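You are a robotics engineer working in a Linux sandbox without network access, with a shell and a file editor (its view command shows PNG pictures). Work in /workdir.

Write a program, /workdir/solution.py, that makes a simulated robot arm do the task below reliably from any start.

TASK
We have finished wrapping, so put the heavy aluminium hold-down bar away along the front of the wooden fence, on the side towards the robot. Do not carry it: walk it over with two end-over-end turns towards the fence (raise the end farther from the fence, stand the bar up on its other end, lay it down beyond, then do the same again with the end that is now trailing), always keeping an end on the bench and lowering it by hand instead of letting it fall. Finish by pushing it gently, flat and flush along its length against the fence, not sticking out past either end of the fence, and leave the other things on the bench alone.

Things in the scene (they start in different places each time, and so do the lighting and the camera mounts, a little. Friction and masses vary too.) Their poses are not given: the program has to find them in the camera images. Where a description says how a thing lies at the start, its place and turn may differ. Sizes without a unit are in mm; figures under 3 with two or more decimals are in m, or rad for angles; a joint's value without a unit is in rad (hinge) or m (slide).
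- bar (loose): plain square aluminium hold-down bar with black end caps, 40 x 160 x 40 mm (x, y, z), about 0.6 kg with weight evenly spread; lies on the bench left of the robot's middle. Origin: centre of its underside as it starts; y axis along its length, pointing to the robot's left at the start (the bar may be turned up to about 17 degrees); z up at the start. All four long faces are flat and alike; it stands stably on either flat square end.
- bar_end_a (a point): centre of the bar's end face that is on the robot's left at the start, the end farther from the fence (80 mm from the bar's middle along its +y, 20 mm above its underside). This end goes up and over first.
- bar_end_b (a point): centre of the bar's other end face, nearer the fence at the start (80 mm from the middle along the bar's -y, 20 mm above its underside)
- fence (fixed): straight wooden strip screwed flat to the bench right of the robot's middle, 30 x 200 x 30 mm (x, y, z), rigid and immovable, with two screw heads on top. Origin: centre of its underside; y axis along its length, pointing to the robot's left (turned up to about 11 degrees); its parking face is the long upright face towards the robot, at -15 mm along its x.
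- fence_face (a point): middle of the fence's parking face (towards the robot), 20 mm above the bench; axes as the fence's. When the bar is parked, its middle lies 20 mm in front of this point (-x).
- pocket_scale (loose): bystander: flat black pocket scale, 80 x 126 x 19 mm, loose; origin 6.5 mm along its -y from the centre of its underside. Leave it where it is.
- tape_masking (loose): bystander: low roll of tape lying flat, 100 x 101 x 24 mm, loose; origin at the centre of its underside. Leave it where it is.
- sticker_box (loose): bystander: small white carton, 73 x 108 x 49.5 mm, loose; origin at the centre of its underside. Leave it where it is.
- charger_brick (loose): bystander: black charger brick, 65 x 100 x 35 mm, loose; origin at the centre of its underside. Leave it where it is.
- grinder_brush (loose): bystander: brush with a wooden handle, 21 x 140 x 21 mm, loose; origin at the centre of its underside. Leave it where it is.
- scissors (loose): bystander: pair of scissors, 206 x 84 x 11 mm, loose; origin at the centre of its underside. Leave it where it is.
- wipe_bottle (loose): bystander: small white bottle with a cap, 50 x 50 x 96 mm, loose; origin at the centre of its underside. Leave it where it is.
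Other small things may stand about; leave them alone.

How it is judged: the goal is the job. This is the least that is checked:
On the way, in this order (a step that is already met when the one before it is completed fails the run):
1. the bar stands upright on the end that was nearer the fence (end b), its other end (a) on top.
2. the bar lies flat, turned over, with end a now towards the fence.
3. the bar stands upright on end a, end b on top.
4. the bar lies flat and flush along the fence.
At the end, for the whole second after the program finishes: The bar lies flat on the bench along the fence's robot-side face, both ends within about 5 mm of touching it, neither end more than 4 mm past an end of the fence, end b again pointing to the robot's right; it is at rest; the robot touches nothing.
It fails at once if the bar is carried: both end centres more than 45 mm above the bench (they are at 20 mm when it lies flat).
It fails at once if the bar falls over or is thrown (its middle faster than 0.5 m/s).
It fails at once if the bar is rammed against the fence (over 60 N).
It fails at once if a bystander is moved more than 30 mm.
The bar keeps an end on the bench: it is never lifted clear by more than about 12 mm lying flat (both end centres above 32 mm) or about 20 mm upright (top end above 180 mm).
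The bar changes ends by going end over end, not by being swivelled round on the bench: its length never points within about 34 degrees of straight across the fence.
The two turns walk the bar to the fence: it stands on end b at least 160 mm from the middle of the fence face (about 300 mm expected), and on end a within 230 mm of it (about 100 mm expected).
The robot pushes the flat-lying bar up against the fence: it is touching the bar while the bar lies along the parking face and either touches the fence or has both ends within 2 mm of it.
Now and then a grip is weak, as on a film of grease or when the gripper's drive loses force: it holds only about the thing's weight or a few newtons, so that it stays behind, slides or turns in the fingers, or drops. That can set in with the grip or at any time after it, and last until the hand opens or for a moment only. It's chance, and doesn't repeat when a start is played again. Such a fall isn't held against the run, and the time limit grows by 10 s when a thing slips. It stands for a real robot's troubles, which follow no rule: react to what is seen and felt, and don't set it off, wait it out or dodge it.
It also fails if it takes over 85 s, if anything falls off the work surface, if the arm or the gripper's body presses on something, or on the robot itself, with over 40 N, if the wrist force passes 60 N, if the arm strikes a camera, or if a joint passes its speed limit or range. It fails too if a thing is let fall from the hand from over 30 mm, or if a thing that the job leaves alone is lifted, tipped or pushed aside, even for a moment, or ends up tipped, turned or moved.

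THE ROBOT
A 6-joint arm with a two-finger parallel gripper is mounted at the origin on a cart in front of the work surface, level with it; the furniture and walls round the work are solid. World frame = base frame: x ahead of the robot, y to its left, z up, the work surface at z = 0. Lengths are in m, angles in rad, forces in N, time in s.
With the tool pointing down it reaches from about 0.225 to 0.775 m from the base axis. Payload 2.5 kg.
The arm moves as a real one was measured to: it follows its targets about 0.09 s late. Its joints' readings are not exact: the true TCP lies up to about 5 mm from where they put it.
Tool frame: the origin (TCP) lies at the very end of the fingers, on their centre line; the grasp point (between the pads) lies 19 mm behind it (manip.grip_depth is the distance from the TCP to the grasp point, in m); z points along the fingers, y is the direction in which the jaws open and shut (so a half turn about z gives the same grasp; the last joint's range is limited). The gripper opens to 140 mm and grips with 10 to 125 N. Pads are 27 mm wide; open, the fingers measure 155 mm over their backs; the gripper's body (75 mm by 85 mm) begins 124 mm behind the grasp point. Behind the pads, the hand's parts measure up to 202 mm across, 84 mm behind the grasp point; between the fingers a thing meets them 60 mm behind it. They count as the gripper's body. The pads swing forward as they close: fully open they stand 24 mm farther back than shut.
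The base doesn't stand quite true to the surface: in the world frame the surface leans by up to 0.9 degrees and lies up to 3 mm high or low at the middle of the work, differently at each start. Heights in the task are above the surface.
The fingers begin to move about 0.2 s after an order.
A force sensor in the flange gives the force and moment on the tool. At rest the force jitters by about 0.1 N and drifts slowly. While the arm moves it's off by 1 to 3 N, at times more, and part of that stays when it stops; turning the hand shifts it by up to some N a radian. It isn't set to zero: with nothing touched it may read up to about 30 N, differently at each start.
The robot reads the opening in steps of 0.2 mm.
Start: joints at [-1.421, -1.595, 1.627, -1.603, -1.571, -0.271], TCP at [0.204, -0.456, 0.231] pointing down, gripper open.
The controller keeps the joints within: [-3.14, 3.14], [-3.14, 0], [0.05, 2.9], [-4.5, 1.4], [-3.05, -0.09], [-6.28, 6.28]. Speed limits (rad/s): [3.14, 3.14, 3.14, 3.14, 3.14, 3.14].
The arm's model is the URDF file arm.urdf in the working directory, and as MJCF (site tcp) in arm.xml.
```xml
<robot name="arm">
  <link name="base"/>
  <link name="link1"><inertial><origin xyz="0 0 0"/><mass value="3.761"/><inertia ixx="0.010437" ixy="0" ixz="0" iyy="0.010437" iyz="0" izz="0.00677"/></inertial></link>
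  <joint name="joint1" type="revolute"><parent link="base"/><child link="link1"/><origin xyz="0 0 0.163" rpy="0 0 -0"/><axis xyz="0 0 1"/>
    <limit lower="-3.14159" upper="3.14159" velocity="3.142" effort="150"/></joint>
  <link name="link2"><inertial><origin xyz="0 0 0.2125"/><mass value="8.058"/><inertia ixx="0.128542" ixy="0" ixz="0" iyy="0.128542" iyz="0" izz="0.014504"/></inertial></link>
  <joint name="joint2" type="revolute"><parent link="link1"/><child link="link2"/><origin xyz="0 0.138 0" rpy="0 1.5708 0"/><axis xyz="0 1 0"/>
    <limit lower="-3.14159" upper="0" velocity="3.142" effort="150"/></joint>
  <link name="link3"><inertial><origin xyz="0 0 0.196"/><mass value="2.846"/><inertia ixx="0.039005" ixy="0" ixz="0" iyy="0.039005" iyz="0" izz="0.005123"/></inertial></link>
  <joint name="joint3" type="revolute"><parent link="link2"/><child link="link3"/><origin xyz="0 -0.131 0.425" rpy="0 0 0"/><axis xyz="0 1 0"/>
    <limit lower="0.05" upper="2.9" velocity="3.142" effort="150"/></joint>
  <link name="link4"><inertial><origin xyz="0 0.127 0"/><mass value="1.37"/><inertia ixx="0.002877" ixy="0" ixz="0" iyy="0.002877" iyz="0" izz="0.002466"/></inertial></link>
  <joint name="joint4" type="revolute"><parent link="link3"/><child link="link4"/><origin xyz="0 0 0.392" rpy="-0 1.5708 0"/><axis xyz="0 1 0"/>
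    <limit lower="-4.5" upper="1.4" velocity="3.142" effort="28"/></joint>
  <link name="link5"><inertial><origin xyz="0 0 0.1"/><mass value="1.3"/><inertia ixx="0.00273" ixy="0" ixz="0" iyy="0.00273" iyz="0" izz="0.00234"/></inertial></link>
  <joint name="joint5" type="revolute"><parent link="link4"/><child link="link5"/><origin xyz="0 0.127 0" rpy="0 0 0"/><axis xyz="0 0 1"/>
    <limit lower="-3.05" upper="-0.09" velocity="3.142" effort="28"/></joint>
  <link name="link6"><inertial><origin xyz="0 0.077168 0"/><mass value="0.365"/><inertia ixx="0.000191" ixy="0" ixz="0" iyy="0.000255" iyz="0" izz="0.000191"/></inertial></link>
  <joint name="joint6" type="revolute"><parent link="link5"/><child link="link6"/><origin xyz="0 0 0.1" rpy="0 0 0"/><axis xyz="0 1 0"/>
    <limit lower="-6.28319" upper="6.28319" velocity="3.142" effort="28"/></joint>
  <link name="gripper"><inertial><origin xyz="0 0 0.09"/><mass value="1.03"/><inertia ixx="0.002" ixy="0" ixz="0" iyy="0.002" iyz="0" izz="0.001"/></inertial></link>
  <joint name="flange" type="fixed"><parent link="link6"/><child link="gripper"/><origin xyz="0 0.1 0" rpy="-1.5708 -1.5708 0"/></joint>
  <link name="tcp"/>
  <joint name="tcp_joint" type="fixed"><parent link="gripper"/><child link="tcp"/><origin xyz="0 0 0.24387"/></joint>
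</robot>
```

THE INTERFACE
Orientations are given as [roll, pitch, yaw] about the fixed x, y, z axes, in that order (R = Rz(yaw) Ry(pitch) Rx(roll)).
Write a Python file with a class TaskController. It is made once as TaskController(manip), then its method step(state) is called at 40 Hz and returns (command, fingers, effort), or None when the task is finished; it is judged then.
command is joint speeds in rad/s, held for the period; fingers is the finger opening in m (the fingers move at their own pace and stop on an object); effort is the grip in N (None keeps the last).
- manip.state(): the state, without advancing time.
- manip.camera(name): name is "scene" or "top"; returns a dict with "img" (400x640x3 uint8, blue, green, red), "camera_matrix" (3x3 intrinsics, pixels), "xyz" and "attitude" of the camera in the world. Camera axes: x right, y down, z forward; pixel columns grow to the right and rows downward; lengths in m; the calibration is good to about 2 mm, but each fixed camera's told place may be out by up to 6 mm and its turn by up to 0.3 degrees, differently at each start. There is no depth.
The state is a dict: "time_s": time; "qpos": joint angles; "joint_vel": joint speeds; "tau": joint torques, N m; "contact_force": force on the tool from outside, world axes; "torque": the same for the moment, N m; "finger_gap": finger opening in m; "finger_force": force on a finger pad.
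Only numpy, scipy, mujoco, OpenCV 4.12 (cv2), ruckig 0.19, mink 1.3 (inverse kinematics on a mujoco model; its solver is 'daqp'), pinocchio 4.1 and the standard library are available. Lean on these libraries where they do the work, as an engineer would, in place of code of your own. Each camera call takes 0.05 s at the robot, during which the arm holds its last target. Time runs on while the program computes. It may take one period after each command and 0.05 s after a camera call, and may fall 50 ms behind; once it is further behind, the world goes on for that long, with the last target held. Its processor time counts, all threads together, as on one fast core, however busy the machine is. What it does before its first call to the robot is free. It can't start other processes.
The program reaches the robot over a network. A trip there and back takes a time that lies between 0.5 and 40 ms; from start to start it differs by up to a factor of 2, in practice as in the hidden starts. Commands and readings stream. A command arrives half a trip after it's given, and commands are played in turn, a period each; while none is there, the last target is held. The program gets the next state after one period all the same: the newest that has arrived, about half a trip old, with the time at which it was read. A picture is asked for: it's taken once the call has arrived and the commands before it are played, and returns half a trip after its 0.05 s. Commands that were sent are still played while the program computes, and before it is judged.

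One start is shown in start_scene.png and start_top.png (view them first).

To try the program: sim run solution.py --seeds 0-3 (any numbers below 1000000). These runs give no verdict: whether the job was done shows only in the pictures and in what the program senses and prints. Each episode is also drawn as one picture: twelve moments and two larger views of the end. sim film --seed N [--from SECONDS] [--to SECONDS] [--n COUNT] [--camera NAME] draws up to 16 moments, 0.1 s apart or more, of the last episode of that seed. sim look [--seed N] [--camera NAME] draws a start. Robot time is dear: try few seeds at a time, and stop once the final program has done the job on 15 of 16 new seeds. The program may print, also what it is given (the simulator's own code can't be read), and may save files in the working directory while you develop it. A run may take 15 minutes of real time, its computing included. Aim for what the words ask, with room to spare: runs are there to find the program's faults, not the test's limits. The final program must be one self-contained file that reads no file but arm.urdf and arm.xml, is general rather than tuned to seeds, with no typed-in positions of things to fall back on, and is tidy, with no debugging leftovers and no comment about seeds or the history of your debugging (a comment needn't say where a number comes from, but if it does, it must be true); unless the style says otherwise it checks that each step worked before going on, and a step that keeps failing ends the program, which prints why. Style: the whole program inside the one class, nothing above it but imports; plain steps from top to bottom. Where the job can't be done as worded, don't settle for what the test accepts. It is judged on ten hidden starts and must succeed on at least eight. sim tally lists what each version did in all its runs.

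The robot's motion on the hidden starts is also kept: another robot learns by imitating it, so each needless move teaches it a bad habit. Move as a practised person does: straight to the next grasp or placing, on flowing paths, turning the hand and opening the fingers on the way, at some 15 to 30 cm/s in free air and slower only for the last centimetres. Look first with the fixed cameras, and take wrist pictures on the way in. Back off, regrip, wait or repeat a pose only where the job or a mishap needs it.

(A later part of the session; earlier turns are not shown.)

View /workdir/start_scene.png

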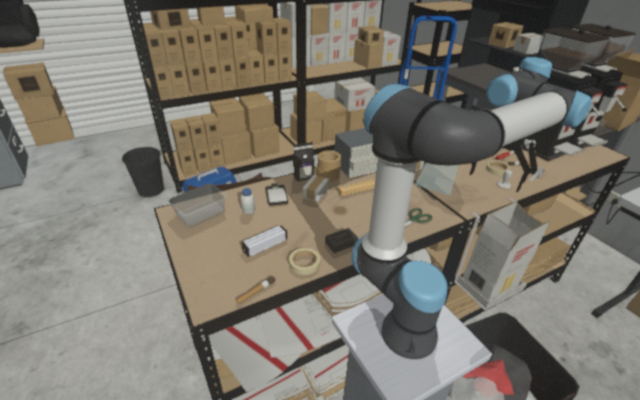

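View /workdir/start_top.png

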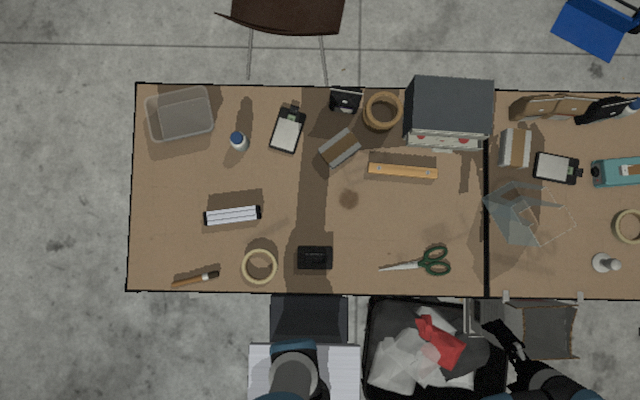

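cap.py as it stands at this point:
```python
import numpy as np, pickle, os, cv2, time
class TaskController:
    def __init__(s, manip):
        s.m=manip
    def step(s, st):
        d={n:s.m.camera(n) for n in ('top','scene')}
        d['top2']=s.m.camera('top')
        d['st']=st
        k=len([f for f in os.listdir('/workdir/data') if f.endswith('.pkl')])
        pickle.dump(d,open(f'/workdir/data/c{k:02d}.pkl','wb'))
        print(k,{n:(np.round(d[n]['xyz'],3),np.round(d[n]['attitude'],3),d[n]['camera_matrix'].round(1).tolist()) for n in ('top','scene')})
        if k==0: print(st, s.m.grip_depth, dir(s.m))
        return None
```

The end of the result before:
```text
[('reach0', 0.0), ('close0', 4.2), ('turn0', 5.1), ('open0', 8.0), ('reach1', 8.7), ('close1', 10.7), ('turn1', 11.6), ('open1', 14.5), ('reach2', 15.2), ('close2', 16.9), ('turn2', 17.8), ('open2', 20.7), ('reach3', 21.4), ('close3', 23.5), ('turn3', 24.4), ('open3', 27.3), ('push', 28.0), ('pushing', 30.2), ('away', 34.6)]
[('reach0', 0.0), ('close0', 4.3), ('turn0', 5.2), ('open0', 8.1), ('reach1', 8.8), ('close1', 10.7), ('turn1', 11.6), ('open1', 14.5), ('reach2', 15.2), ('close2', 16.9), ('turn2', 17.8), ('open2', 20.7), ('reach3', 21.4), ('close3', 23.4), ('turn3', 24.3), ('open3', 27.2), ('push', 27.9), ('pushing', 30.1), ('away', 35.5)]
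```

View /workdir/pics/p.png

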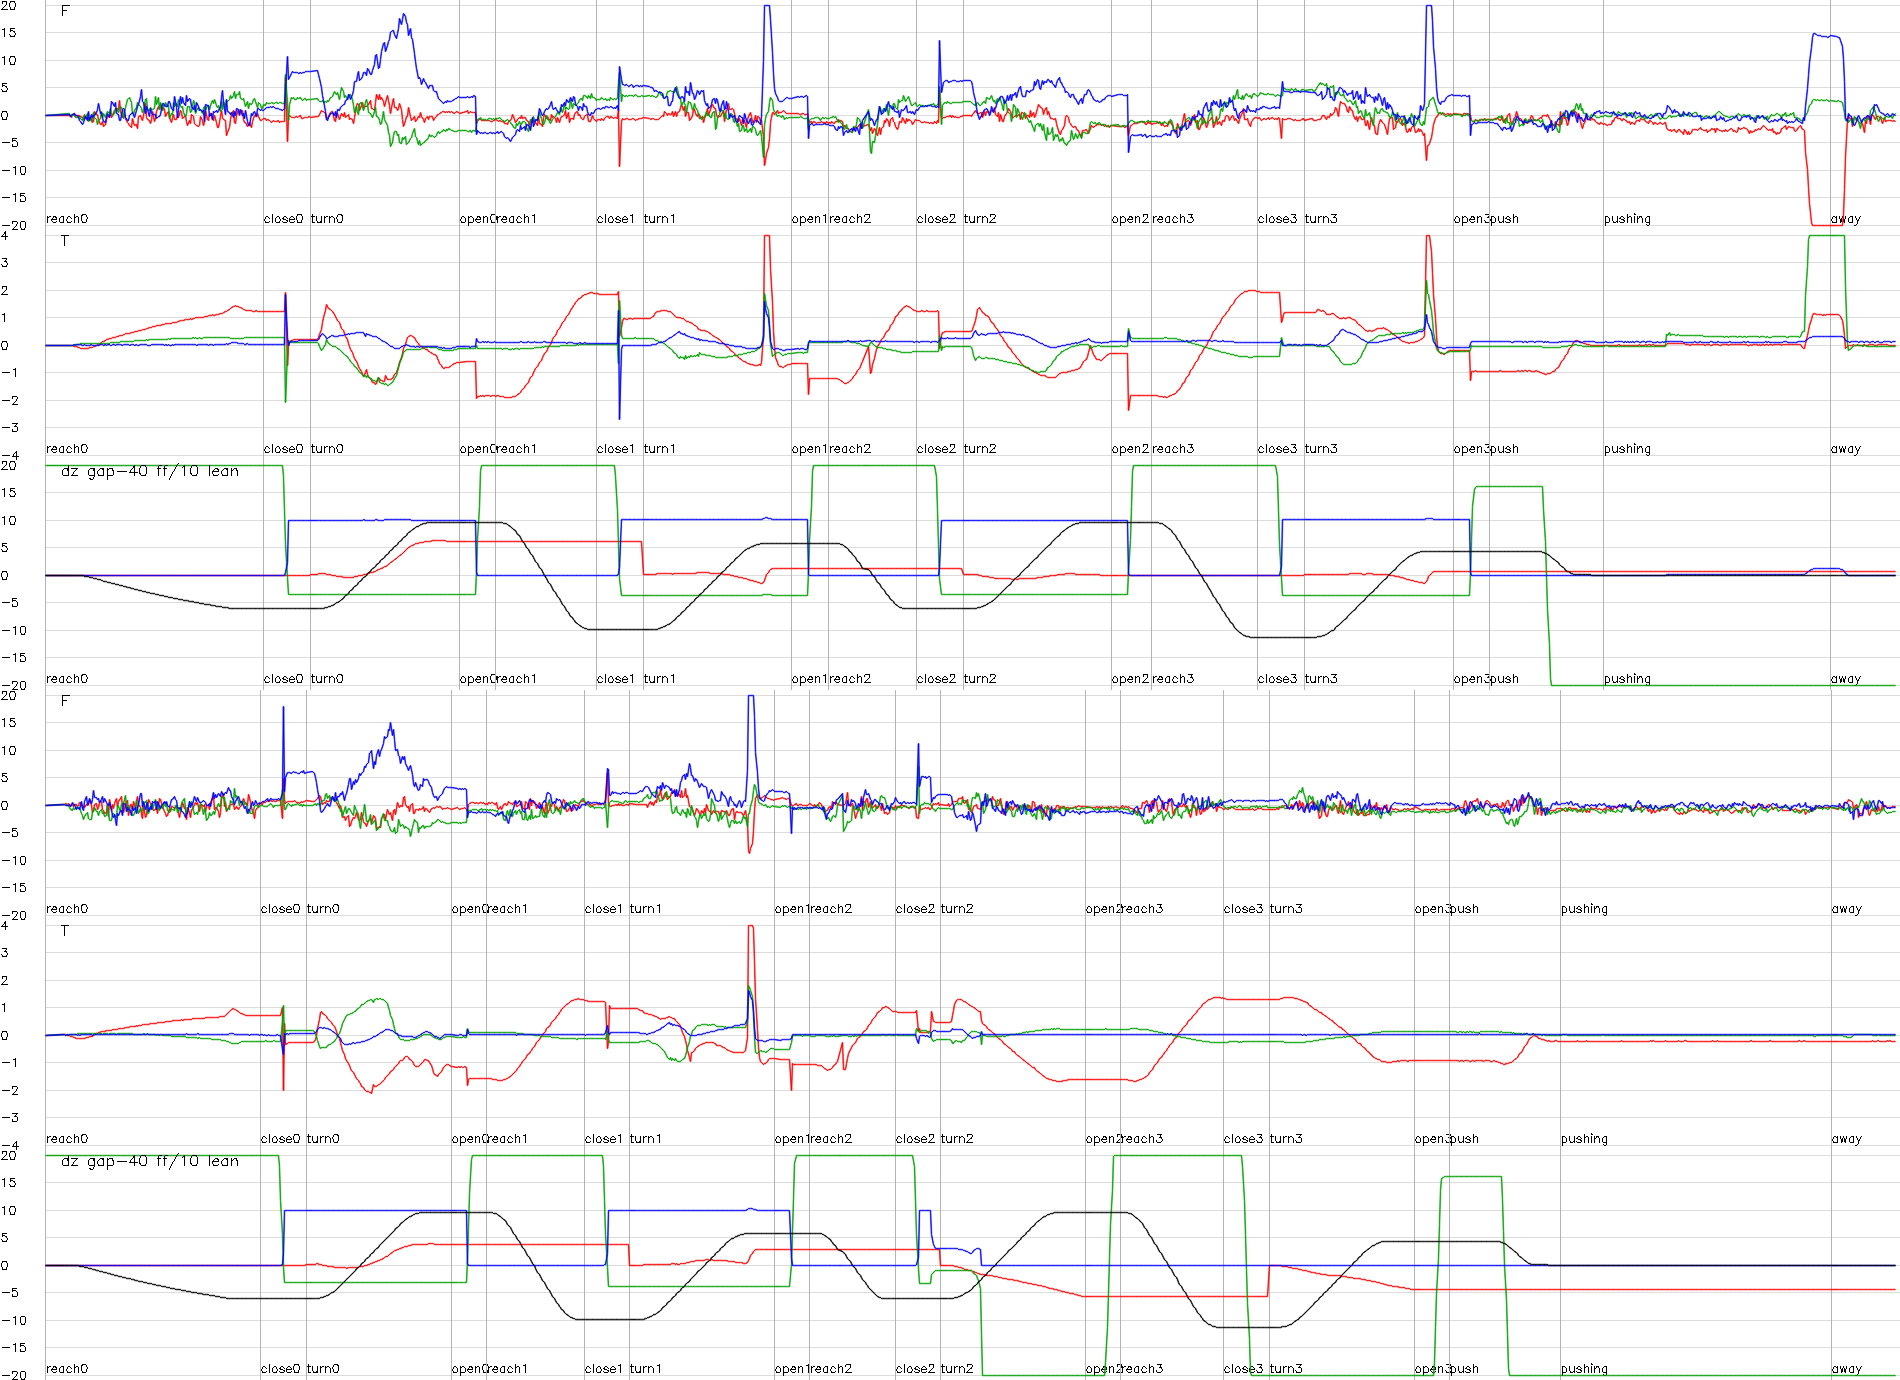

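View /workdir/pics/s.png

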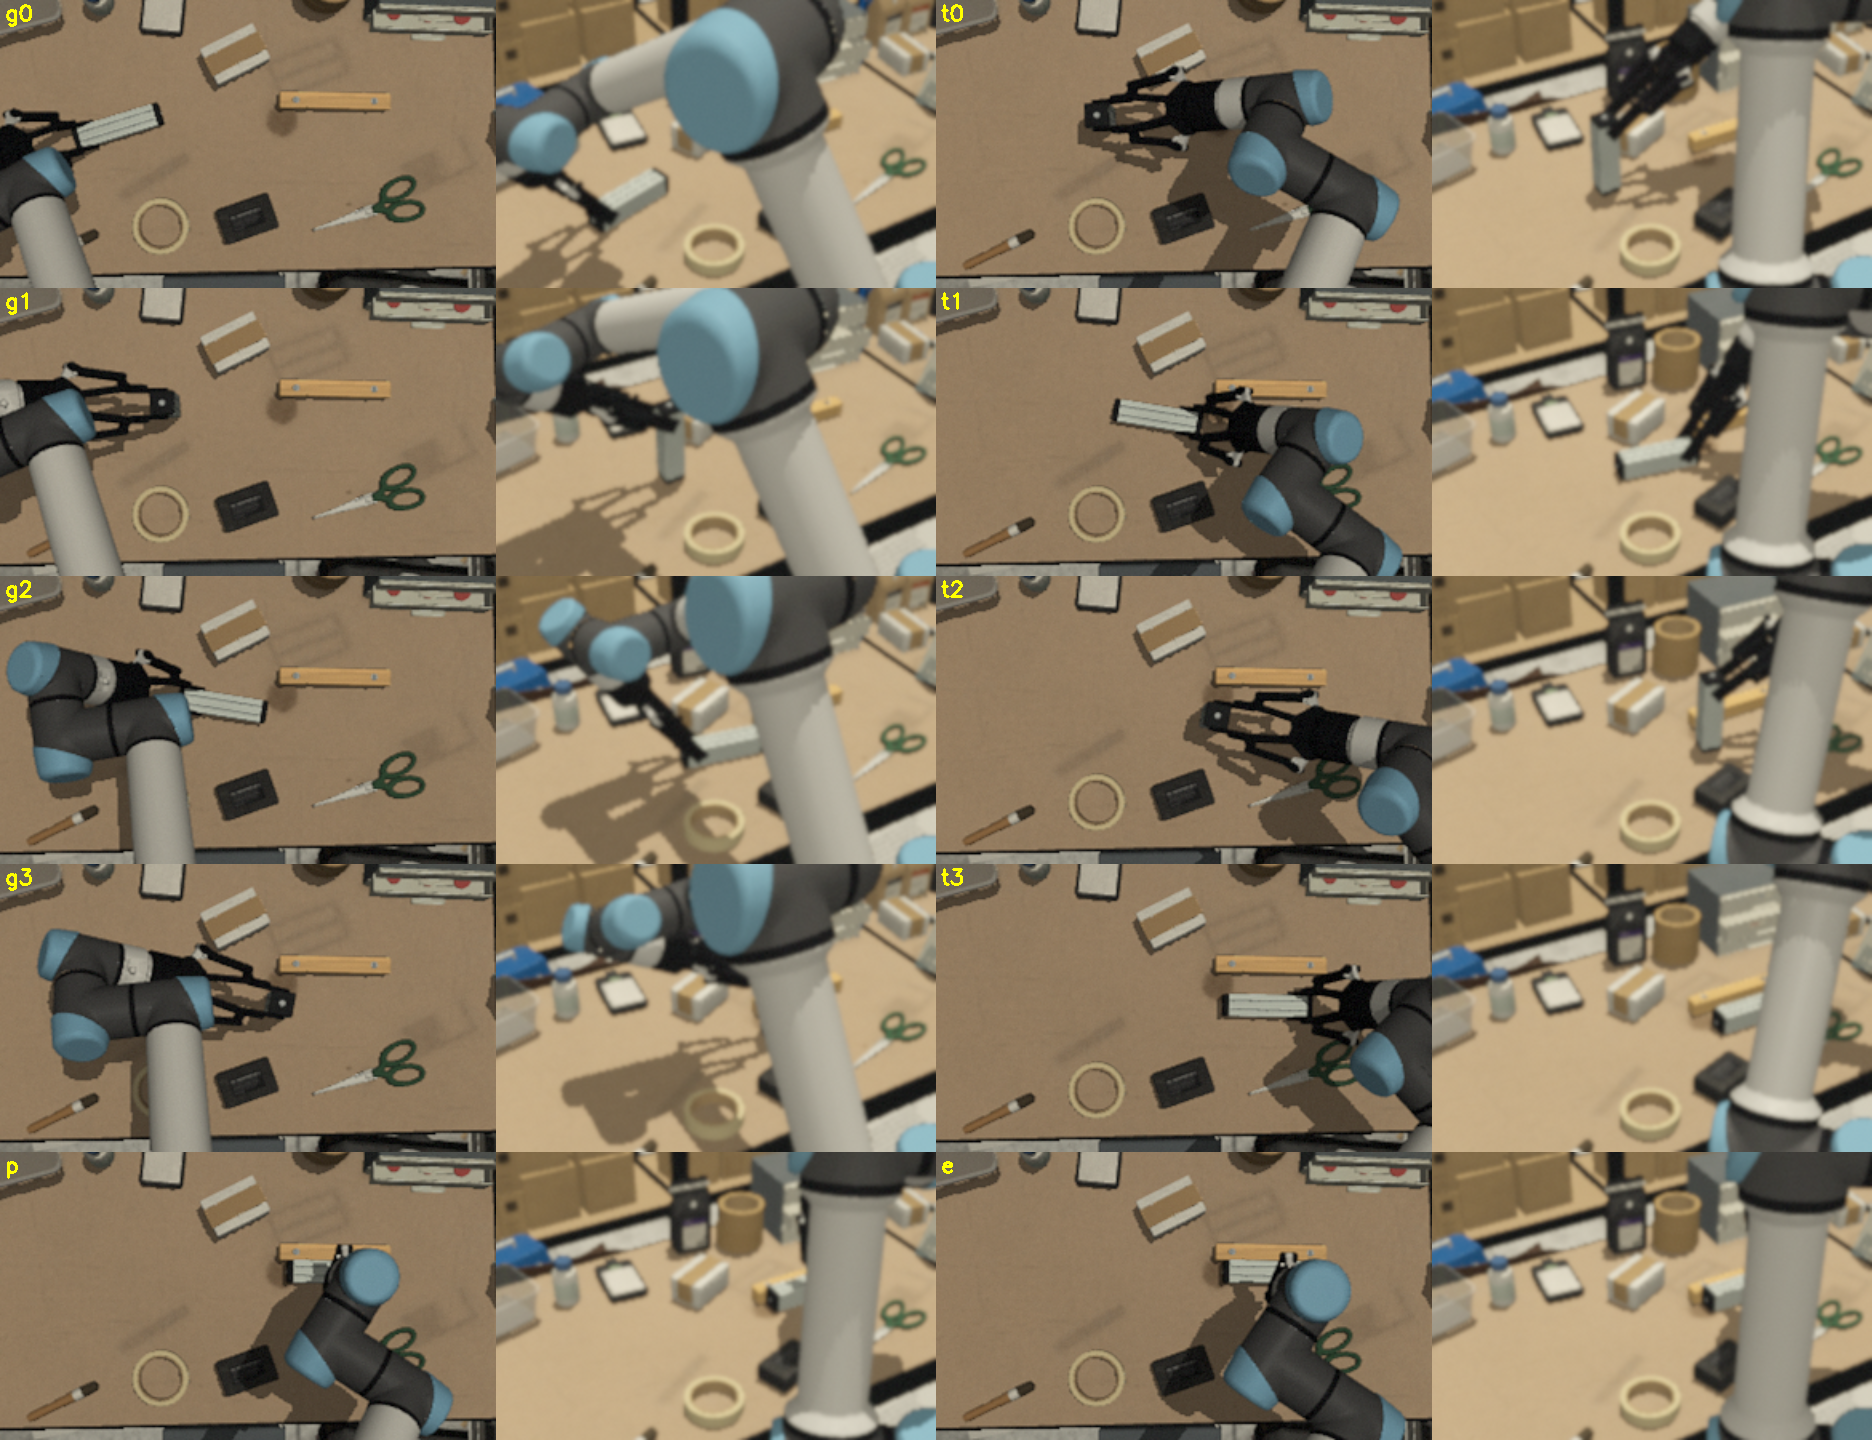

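```bash
cd /workdir; cat > an.py <<'E'
import pickle,numpy as np,mujoco
np.set_printoptions(precision=2,suppress=True,linewidth=200)
m=mujoco.MjModel.from_xml_path('arm.xml'); D=mujoco.MjData(m)
def fk(q):
    D.qpos[:]=q; mujoco.mj_kinematics(m,D); R=D.site('tcp').xmat.reshape(3,3).copy(); return D.site('tcp').xpos-.0188*R[:,2]
def show(f,a,b,s=1):
    L=pickle.load(open(f,'rb'))['L']; print(f,a,b)
    for l in L[::s]:
        if a<=l['time_s']<=b: print('%.3f'%l['time_s'],l['hand'][:3]*1e3,(fk(l['qpos'])-l['hand'][:3])*1e3,l['contact_force']-L[0]['contact_force'],l['torque']-L[0]['torque'],'%.1f %.1f %.3f'%(l['finger_gap']*1e3,l['finger_force'],l['fing']))
if __name__=='__main__':
    f='logs/f5972.pkl'
    show(f,4.2,4.9); show(f,13.6,15.0); show(f,33.9,34.7); show('logs/f5857.pkl',17.4,18.9,2)
E
python an.py; sim run cap.py --seeds 12-35 | grep -c ran
```

```text
logs/f5972.pkl 4.2 4.9
4.217 [545.11 239.13  33.  ] [-0.24  0.41  0.65] [-0.78  1.22  0.85] [1.23 0.27 0.02] 74.1 0.0 0.074
4.242 [545.11 239.13  33.  ] [-0.18  0.18  0.3 ] [-0.67  1.84  0.85] [1.22 0.28 0.01] 74.1 0.0 0.074
4.267 [545.11 239.13  33.  ] [-0.13  0.04  0.1 ] [-0.7   1.8   1.26] [1.23 0.28 0.02] 74.1 0.0 0.074
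4.292 [545.11 239.13  33.  ] [-0.1  -0.01 -0.01] [-0.94  2.24  1.34] [1.22 0.28 0.01] 74.1 0.0 0.074
4.317 [545.11 239.13  33.  ] [-0.06 -0.03 -0.03] [-0.82  2.09  1.44] [1.22 0.27 0.01] 74.1 0.0 0.074
4.342 [545.11 239.13  33.  ] [-0.04 -0.05 -0.05] [-1.03  2.16  1.28] [1.22 0.28 0.01] 74.1 0.0 0.000
4.367 [545.11 239.13  33.  ] [-0.03 -0.03 -0.04] [-1.11  2.13  1.54] [1.23 0.29 0.01] 74.1 0.0 0.000
4.392 [545.11 239.13  33.  ] [-0.01 -0.03 -0.03] [-1.31  2.23  1.35] [1.22 0.28 0.02] 74.1 0.0 0.000
4.417 [545.11 239.13  33.  ] [-0.01 -0.02 -0.03] [-1.    2.16  1.49] [1.22 0.27 0.01] 74.1 0.0 0.000
4.442 [545.11 239.13  33.  ] [-0.01 -0.01 -0.02] [-1.17  2.13  1.34] [1.22 0.27 0.01] 74.1 0.0 0.000
4.467 [545.11 239.13  33.  ] [-0.01 -0.01 -0.01] [-1.19  2.34  1.13] [1.21 0.27 0.01] 74.1 0.0 0.000
4.492 [545.11 239.13  33.  ] [-0.   -0.01 -0.01] [-1.2   2.35  1.18] [1.23 0.28 0.01] 74.1 0.0 0.000
4.517 [545.11 239.13  33.  ] [-0.   -0.   -0.01] [-1.03  2.13  1.2 ] [1.22 0.27 0.01] 74.1 0.0 0.000
4.542 [545.11 239.13  33.  ] [ 0.   -0.01 -0.  ] [-1.33  2.19  1.09] [1.22 0.28 0.01] 74.1 0.0 0.000
4.567 [545.11 239.13  33.  ] [-0.  0.  0.] [-1.14  2.28  1.09] [1.22 0.28 0.01] 70.0 0.0 0.000
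4.592 [545.11 239.13  33.  ] [0.01 0.   0.01] [-1.15  2.16  0.86] [1.23 0.27 0.01] 64.1 0.0 0.000
4.617 [545.11 239.13  33.  ] [-0.    0.01  0.  ] [-1.11  2.07  1.07] [1.22 0.28 0.01] 57.8 0.0 0.000
4.642 [545.11 239.13  33.  ] [ 0.   -0.01 -0.  ] [-1.19  2.09  1.25] [1.22 0.28 0.01] 51.7 0.0 0.000
4.667 [545.11 239.13  33.  ] [0.03 0.01 0.01] [6.75 7.31 4.19] [ 1.89 -2.07  1.84] 45.5 4.1 0.000
4.692 [545.11 239.13  33.  ] [0.19 0.06 0.2 ] [-4.81  2.09 10.58] [-0.73 -0.28  0.28] 39.6 22.1 0.000
4.717 [545.11 239.13  33.  ] [ 0.4  -0.06  0.64] [-0.22 -1.06  6.48] [-0.07  0.16 -0.01] 36.5 99.7 0.000
4.742 [545.11 239.13  33.  ] [0.46 0.02 0.72] [-0.07  1.83  6.73] [0.12 0.12 0.11] 36.5 100.0 0.000
4.767 [545.11 239.13  33.  ] [0.46 0.01 0.71] [-0.45  3.14  7.63] [0.15 0.09 0.14] 36.5 99.9 0.000
4.792 [545.11 239.13  33.  ] [0.45 0.01 0.7 ] [-0.54  2.96  7.9 ] [0.18 0.1  0.14] 36.5 99.9 0.000
4.817 [545.11 239.13  33.  ] [0.46 0.01 0.71] [-0.37  3.18  7.67] [0.2  0.1  0.14] 36.5 100.0 0.000
4.842 [545.11 239.13  33.  ] [0.46 0.01 0.71] [-0.42  2.79  7.68] [0.19 0.1  0.15] 36.5 100.0 0.000
4.867 [545.11 239.13  33.  ] [0.45 0.01 0.71] [-0.22  2.8   7.71] [0.19 0.1  0.14] 36.5 100.0 0.000
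4.892 [545.11 239.13  33.  ] [0.45 0.01 0.7 ] [-0.43  3.16  7.78] [0.2  0.09 0.15] 36.5 100.0 0.000
logs/f5972.pkl 13.6 15.0
13.608 [547.76 -59.32  45.86] [2.03 3.47 9.69] [-0.76 -3.13 -1.39] [-0.67 -0.28 -0.14] 36.3 100.4 0.000
13.633 [547.45 -59.94  43.86] [1.75 3.1  9.17] [-0.2  -2.94 -1.46] [-0.68 -0.29 -0.12] 36.3 100.4 0.000
13.658 [547.19 -60.5   42.01] [1.49 2.76 8.61] [ 0.54 -2.49 -0.63] [-0.71 -0.26 -0.14] 36.3 100.4 0.000
13.683 [546.98 -60.98  40.3 ] [1.26 2.42 8.04] [-0.23 -3.1  -1.77] [-0.71 -0.24 -0.14] 36.3 100.4 0.000
13.708 [546.81 -61.41  38.74] [1.03 2.12 7.45] [-1.34 -2.11 -1.89] [-0.72 -0.24 -0.14] 36.3 100.4 0.000
13.733 [546.68 -61.78  37.34] [0.91 1.8  6.89] [-0.78 -2.31 -1.23] [-0.75 -0.23 -0.14] 36.3 100.4 0.000
13.758 [546.58 -62.1   36.1 ] [0.72 1.54 6.26] [-0.05 -2.69 -0.95] [-0.74 -0.22 -0.13] 36.3 100.5 0.000
13.783 [546.5  -62.37  35.01] [0.57 1.32 5.62] [-1.31 -3.54 -0.94] [-0.74 -0.18 -0.12] 36.3 100.5 0.000
13.808 [546.44 -62.59  34.08] [0.44 1.1  4.98] [-0.2  -3.75 -0.98] [-0.74 -0.14 -0.09] 36.3 100.5 0.000
13.833 [546.39 -62.77  33.3 ] [0.34 0.89 4.35] [-0.49 -3.2  -1.56] [-0.73 -0.11 -0.09] 36.3 100.5 0.000
13.858 [546.36 -62.91  32.67] [0.26 0.69 3.72] [-1.21 -2.8  -1.64] [-0.73 -0.09 -0.07] 36.3 100.6 0.000
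13.883 [546.34 -63.01  32.2 ] [0.19 0.51 3.09] [-0.97 -3.82 -0.22] [-0.63 -0.06 -0.03] 36.3 100.6 0.000
13.908 [546.33 -63.08  32.  ] [0.15 0.36 2.35] [-3.95 -7.75  9.87] [0.34 0.33 0.24] 36.5 102.1 0.000
13.933 [546.32 -63.13  32.23] [0.33 0.34 1.79] [-9.16 -1.93 32.11] [4.67 1.87 1.58] 36.5 103.6 0.000
13.958 [546.32 -63.16  32.6 ] [0.69 0.3  1.48] [-8.33 -0.61 35.66] [5.22 1.67 1.34] 36.5 103.9 0.000
13.983 [546.31 -63.18  33.03] [0.92 0.24 1.05] [-7.07  0.05 36.21] [5.35 1.45 1.16] 36.5 104.0 0.000
14.008 [546.31 -63.18  33.43] [1.   0.21 0.7 ] [-5.95  0.69 31.8 ] [4.87 1.26 1.01] 36.5 103.5 0.000
14.033 [546.31 -63.18  33.76] [1.   0.19 0.47] [-4.26  2.33 25.07] [3.98 0.76 0.64] 36.5 102.8 0.000
14.058 [546.31 -63.18  33.97] [0.95 0.19 0.36] [-1.4   3.1  17.32] [2.8  0.04 0.14] 36.5 102.1 0.000
14.083 [546.31 -63.18  34.1 ] [0.91 0.18 0.34] [ 0.46  2.63 11.42] [ 1.54 -0.42 -0.13] 36.3 101.5 0.000
14.108 [546.31 -63.18  34.16] [0.81 0.11 0.33] [0.44 1.02 7.58] [ 0.54 -0.4  -0.17] 36.3 101.2 0.000
14.133 [546.31 -63.18  34.19] [0.7  0.03 0.35] [0.09 0.65 4.81] [-0.07 -0.35 -0.16] 36.3 101.0 0.000
14.158 [546.31 -63.18  34.2 ] [ 0.58 -0.02  0.36] [0.24 0.42 3.9 ] [-0.45 -0.3  -0.14] 36.3 100.9 0.000
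14.183 [546.31 -63.18  34.2 ] [ 0.49 -0.05  0.37] [ 0.8  -0.25  3.15] [-0.63 -0.28 -0.13] 36.3 100.9 0.000
14.208 [546.31 -63.18  34.19] [ 0.44 -0.07  0.38] [ 0.27 -0.07  2.59] [-0.73 -0.28 -0.13] 36.3 100.8 0.000
14.233 [546.31 -63.18  34.17] [ 0.41 -0.07  0.4 ] [ 0.45 -0.13  2.4 ] [-0.77 -0.29 -0.15] 36.3 100.8 0.000
14.258 [546.31 -63.18  34.16] [ 0.41 -0.09  0.41] [ 0.46 -0.47  2.37] [-0.79 -0.33 -0.16] 36.3 100.8 0.000
14.283 [546.31 -63.18  34.15] [ 0.42 -0.09  0.41] [ 0.64 -0.17  2.46] [-0.83 -0.37 -0.2 ] 36.3 100.8 0.000
14.308 [546.31 -63.18  34.14] [ 0.43 -0.09  0.43] [ 0.8  -0.28  2.63] [-0.82 -0.38 -0.19] 36.3 100.8 0.000
14.333 [546.31 -63.18  34.14] [ 0.43 -0.1   0.43] [ 0.58 -0.76  2.74] [-0.78 -0.35 -0.19] 36.3 100.8 0.000
14.358 [546.31 -63.18  34.14] [ 0.43 -0.1   0.43] [ 0.25 -0.45  3.13] [-0.75 -0.34 -0.16] 36.3 100.9 0.000
14.383 [546.31 -63.18  34.13] [ 0.43 -0.1   0.43] [ 0.23 -0.59  3.15] [-0.73 -0.32 -0.16] 36.3 100.9 0.000
14.408 [546.31 -63.18  34.13] [ 0.44 -0.1   0.44] [ 0.21 -0.4   3.08] [-0.71 -0.3  -0.15] 36.3 100.9 0.000
14.433 [546.31 -63.18  34.13] [ 0.43 -0.1   0.43] [ 0.31 -0.5   3.08] [-0.7  -0.3  -0.16] 36.3 100.9 0.000
14.458 [546.31 -63.18  34.13] [ 0.43 -0.1   0.43] [ 0.23 -0.44  3.06] [-0.69 -0.29 -0.15] 36.3 100.9 0.074
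14.592 [546.31 -63.18  34.13] [ 0.43 -0.09  0.43] [ 0.33 -0.42  3.33] [-0.69 -0.29 -0.14] 36.3 100.9 0.074
14.617 [546.31 -63.18  34.13] [ 0.43 -0.1   0.43] [ 0.14 -0.42  3.23] [-0.69 -0.29 -0.15] 36.3 100.9 0.074
14.642 [546.31 -63.18  34.13] [ 0.43 -0.1   0.43] [ 0.11 -0.34  3.43] [-0.68 -0.29 -0.14] 36.3 100.9 0.074
14.667 [546.31 -63.18  34.13] [ 0.43 -0.1   0.43] [ 0.35 -0.49  3.37] [-0.69 -0.28 -0.14] 36.3 100.9 0.074
14.692 [546.31 -63.18  34.13] [ 0.43 -0.1   0.43] [ 0.25 -0.65  3.12] [-0.69 -0.29 -0.14] 36.3 100.9 0.074
14.717 [546.31 -63.18  34.13] [ 0.43 -0.1   0.43] [ 0.15 -0.57  3.37] [-0.68 -0.29 -0.15] 36.3 100.9 0.074
14.742 [546.31 -63.18  34.13] [ 0.43 -0.1   0.42] [ 0.04 -0.59  3.55] [-0.69 -0.29 -0.15] 36.3 100.9 0.074
14.767 [546.31 -63.18  34.13] [ 0.43 -0.1   0.43] [ 0.36 -0.37  3.41] [-0.69 -0.29 -0.14] 36.3 100.9 0.074
14.792 [546.31 -63.18  34.13] [ 0.21 -0.15  0.21] [-0.91 -2.6  -4.26] [-1.8   0.08  0.05] 40.4 1.7 0.074
14.817 [546.31 -63.18  34.13] [ 0.04 -0.07  0.06] [-1.39 -1.04 -1.89] [-1.22  0.1   0.15] 46.3 0.0 0.074
14.842 [546.31 -63.18  34.13] [ 0.01 -0.02  0.03] [-1.21 -0.6  -1.48] [-1.21  0.09  0.14] 52.5 0.0 0.074
14.867 [546.31 -63.18  34.13] [0.   0.01 0.02] [-1.46 -0.63 -1.8 ] [-1.21  0.09  0.14] 58.8 0.0 0.074
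14.892 [546.31 -63.18  34.13] [-0.    0.01  0.01] [-1.2  -0.61 -1.92] [-1.22  0.08  0.14] 64.9 0.0 0.074
14.917 [546.31 -63.18  34.13] [0.   0.01 0.01] [-1.37 -0.46 -1.69] [-1.21  0.08  0.14] 71.1 0.0 0.074
14.942 [546.31 -63.18  34.13] [ 0. -0.  0.] [-1.47 -0.49 -1.74] [-1.22  0.08  0.13] 73.5 0.0 0.074
14.967 [546.31 -63.18  34.13] [ 0. -0.  0.] [-1.35 -0.51 -1.81] [-1.21  0.08  0.13] 73.9 0.0 0.074
14.992 [546.31 -63.18  34.13] [ 0. -0.  0.] [-1.29 -0.36 -1.74] [-1.22  0.09  0.13] 73.9 0.0 0.074
logs/f5972.pkl 33.9 34.7
33.908 [ 541.46 -203.58   32.  ] [-1.74  0.11 -0.15] [-2.94 -0.54 -0.91] [0.02 0.3  0.1 ] -0.0 0.5 0.000
33.933 [ 541.83 -203.6    32.  ] [-1.75  0.11 -0.16] [-2.77 -0.48 -0.62] [0.01 0.3  0.11] -0.0 0.5 0.000
33.958 [ 542.21 -203.61   32.  ] [-1.75  0.11 -0.16] [-2.22 -0.73 -1.23] [0.01 0.29 0.11] -0.0 0.5 0.000
33.983 [ 542.58 -203.62   32.  ] [-1.75  0.11 -0.16] [-2.04 -0.71 -1.22] [0.01 0.29 0.12] -0.0 0.5 0.000
34.008 [ 542.95 -203.64   32.  ] [-1.75  0.11 -0.16] [-1.99 -0.97 -1.37] [0.01 0.3  0.12] -0.0 0.5 0.000
34.033 [ 543.33 -203.65   32.  ] [-1.76  0.1  -0.16] [-2.57 -1.02 -1.6 ] [-0.1   0.47  0.12] -0.0 0.8 0.000
34.058 [ 543.7  -203.66   32.  ] [-1.79  0.08 -0.17] [-2.55 -0.8  -0.51] [-0.11  0.51  0.13] -0.0 0.8 0.000
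34.083 [ 544.08 -203.68   32.  ] [-1.81  0.07 -0.17] [-2.81 -0.53 -1.06] [-0.11  0.47  0.12] -0.0 0.8 0.000
34.108 [ 544.45 -203.69   32.  ] [-1.92  0.06 -0.2 ] [-6.82 -0.11  1.6 ] [0.05 1.79 0.17] -0.0 2.8 0.000
34.133 [ 544.83 -203.7    32.  ] [-2.13  0.06 -0.23] [-9.99  0.45  4.9 ] [0.33 2.85 0.2 ] -0.0 4.5 0.000
34.158 [ 545.2  -203.72   32.  ] [-2.36  0.06 -0.25] [-13.25   1.17   7.19] [0.52 3.82 0.23] -0.0 6.0 0.000
34.183 [ 545.2  -203.72   32.  ] [-2.22  0.06 -0.26] [-16.09   1.74   9.51] [0.72 4.78 0.27] -0.0 7.6 0.000
34.208 [ 545.2  -203.72   32.  ] [-2.1   0.05 -0.27] [-19.47   2.18  12.2 ] [0.91 5.78 0.29] -0.0 9.2 0.000
34.233 [ 545.2  -203.72   32.  ] [-2.    0.04 -0.28] [-21.69   2.59  14.01] [1.08 6.5  0.32] -0.0 10.4 0.000
34.258 [ 545.2  -203.72   32.  ] [-1.95  0.03 -0.27] [-22.66   2.85  14.78] [1.15 6.83 0.32] -0.0 10.9 0.000
34.283 [ 545.2  -203.72   32.  ] [-1.92  0.02 -0.26] [-23.05   2.91  14.74] [1.14 6.93 0.32] -0.0 11.1 0.000
34.308 [ 545.2  -203.72   32.  ] [-1.9   0.02 -0.25] [-23.14   2.64  14.56] [1.1  6.93 0.31] -0.0 11.1 0.000
34.333 [ 545.2  -203.72   32.  ] [-1.91  0.02 -0.26] [-23.18   2.88  14.41] [1.09 6.94 0.32] -0.0 11.1 0.000
34.358 [ 545.2  -203.72   32.  ] [-1.91  0.01 -0.25] [-23.19   2.7   14.5 ] [1.1  6.94 0.31] -0.0 11.1 0.000
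34.383 [ 545.2  -203.72   32.  ] [-1.91  0.02 -0.25] [-23.05   2.62  14.49] [1.09 6.92 0.31] -0.0 11.1 0.000
34.408 [ 545.2  -203.72   32.  ] [-1.91  0.02 -0.25] [-23.26   2.85  14.34] [1.1  6.92 0.32] -0.0 11.0 0.000
34.433 [ 545.2  -203.72   32.  ] [-1.91  0.02 -0.25] [-22.87   2.67  14.29] [1.09 6.91 0.31] -0.0 11.0 0.000
34.458 [ 545.2  -203.72   32.  ] [-1.91  0.02 -0.25] [-23.02   2.6   14.32] [1.09 6.9  0.31] -0.0 11.0 0.000
34.483 [ 545.2  -203.72   32.  ] [-1.91  0.02 -0.25] [-22.92   2.6   14.25] [1.09 6.9  0.31] -0.0 11.0 0.000
34.508 [ 545.2  -203.72   32.  ] [-1.91  0.02 -0.25] [-22.91   2.76  14.23] [1.1  6.9  0.31] -0.0 11.0 0.000
34.533 [ 545.2  -203.72   32.  ] [-1.91  0.02 -0.25] [-22.87   2.72  14.17] [1.1  6.9  0.32] -0.0 11.0 0.000
34.558 [ 545.2  -203.72   32.  ] [-1.91  0.02 -0.25] [-23.     2.53  14.31] [1.09 6.9  0.32] -0.0 11.0 0.000
34.583 [ 545.19 -203.72   32.  ] [-1.9   0.02 -0.25] [-22.91   2.71  14.4 ] [1.1  6.89 0.32] -0.0 11.0 0.000
logs/f5857.pkl 17.4 18.9
17.408 [506.89  93.59  33.  ] [ 0.27 -0.03  0.41] [-0.81 -0.13  4.21] [ 0.11  0.14 -0.02] 36.7 99.1 0.000
17.458 [506.89  93.59  33.  ] [ 0.27 -0.04  0.4 ] [-0.57  0.17  5.11] [ 0.1   0.16 -0.03] 36.7 99.1 0.000
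17.508 [506.89  93.59  33.  ] [ 0.28 -0.05  0.41] [-0.49  0.26  5.14] [ 0.1   0.15 -0.04] 36.7 99.1 0.000
17.558 [506.89  93.59  33.  ] [ 0.27 -0.04  0.41] [-0.46  0.2   5.14] [ 0.12  0.05 -0.07] 36.7 99.2 0.000
17.608 [506.89  93.59  33.  ] [ 0.28 -0.04  0.41] [-0.87  0.23  5.07] [ 0.12  0.1  -0.07] 36.7 99.2 0.000
17.658 [506.89  93.59  33.  ] [ 0.17 -0.03  0.24] [ 0.19 -0.73  1.41] [ 0.49 -0.23  0.18] 38.6 38.1 0.000
17.708 [506.89  93.59  33.  ] [ 0.17 -0.07  0.2 ] [ 0.34 -1.15  1.51] [ 0.47 -0.19  0.15] 39.0 30.9 0.000
17.758 [506.89  93.59  33.  ] [ 0.17 -0.07  0.19] [ 0.41 -0.48  1.91] [ 0.45 -0.17  0.14] 39.0 30.0 0.000
17.808 [506.89  93.59  32.99] [ 0.17 -0.07  0.2 ] [ 0.05 -0.58  1.86] [ 0.45 -0.17  0.14] 39.0 29.8 0.000
17.967 [506.89  93.57  33.06] [ 0.17 -0.05  0.13] [ 0.23 -0.72  1.72] [ 0.44 -0.15  0.13] 39.0 29.8 0.000
18.017 [506.89  93.49  33.36] [ 0.16  0.04 -0.17] [ 0.12 -0.87  1.58] [ 0.5  -0.22  0.16] 39.0 29.8 0.000
18.067 [506.9   93.32  34.01] [ 0.12  0.23 -0.8 ] [ 0.63 -0.39 -0.11] [ 0.89 -0.29  0.22] 39.0 29.7 0.000
18.117 [506.92  93.    35.15] [-0.05  0.54 -1.8 ] [ 0.56  0.36 -2.22] [ 1.27 -0.22  0.19] 39.0 29.4 0.000
18.167 [506.98  92.5   36.9 ] [-0.23  0.91 -3.05] [ 1.13  0.15 -2.09] [ 1.31 -0.23  0.18] 39.0 28.9 0.000
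18.217 [507.11  91.82  39.28] [-0.36  1.31 -4.36] [ 1.18  0.18 -1.96] [ 1.28 -0.26  0.21] 39.0 28.0 0.000
18.267 [507.35  90.91  42.27] [-0.57  1.74 -5.68] [ 0.5   0.69 -2.24] [ 1.23 -0.22  0.16] 39.0 26.5 0.000
18.317 [507.73  89.75  45.85] [-0.91  2.21 -6.99] [ 0.88  0.69 -1.98] [ 1.18 -0.1   0.07] 39.0 24.7 0.000
18.367 [508.31  88.31  50.  ] [-1.27  2.77 -8.22] [-0.82  0.04 -1.26] [ 1.1   0.02 -0.04] 39.0 22.7 0.000
18.417 [509.11  86.53  54.69] [-1.73  3.41 -9.39] [-1.44  0.41 -2.44] [ 1.02  0.13 -0.11] 39.0 20.6 0.000
18.467 [510.17  84.39  59.84] [ -2.19   4.12 -10.42] [-0.28  1.29 -1.87] [ 1.    0.12 -0.1 ] 38.4 26.5 0.000
18.517 [511.45  81.9   65.17] [ -2.77   4.84 -11.18] [ 0.07  2.28 -4.87] [ 0.93  0.13 -0.07] 38.0 29.3 0.000
18.567 [512.9   79.09  70.61] [ -3.16   5.53 -11.56] [-0.6   2.06 -3.46] [ 0.87  0.09 -0.05] 37.2 29.3 0.000
18.617 [514.46  76.02  76.04] [ -3.19   6.13 -11.55] [ 0.2  -0.08  0.32] [ 0.52 -0.33  0.11] 27.4 0.0 0.000
18.667 [516.07  72.7   81.34] [ -3.35   6.58 -11.33] [ 0.6  -1.61 -0.1 ] [ 0.39 -0.01  0.02] 7.1 0.0 0.000
18.717 [517.68  69.16  86.49] [ -3.41   7.04 -11.03] [ 0.38  0.46 -0.2 ] [ 0.29 -0.06  0.02] 0.2 0.0 0.000
18.767 [519.24  65.39  91.43] [ -3.36   7.5  -10.63] [1.01 0.82 0.74] [ 0.2  -0.05  0.02] 0.0 0.0 0.000
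18.817 [520.73  61.38  96.17] [ -3.24   7.95 -10.22] [0.55 0.86 0.64] [ 0.12 -0.04  0.02] 0.0 0.0 0.000
18.867 [522.11  57.16 100.65] [-3.06  8.41 -9.74] [ 1.03 -0.52 -0.72] [ 0.05 -0.06  0.02] 0.0 0.0 0.000
24
```

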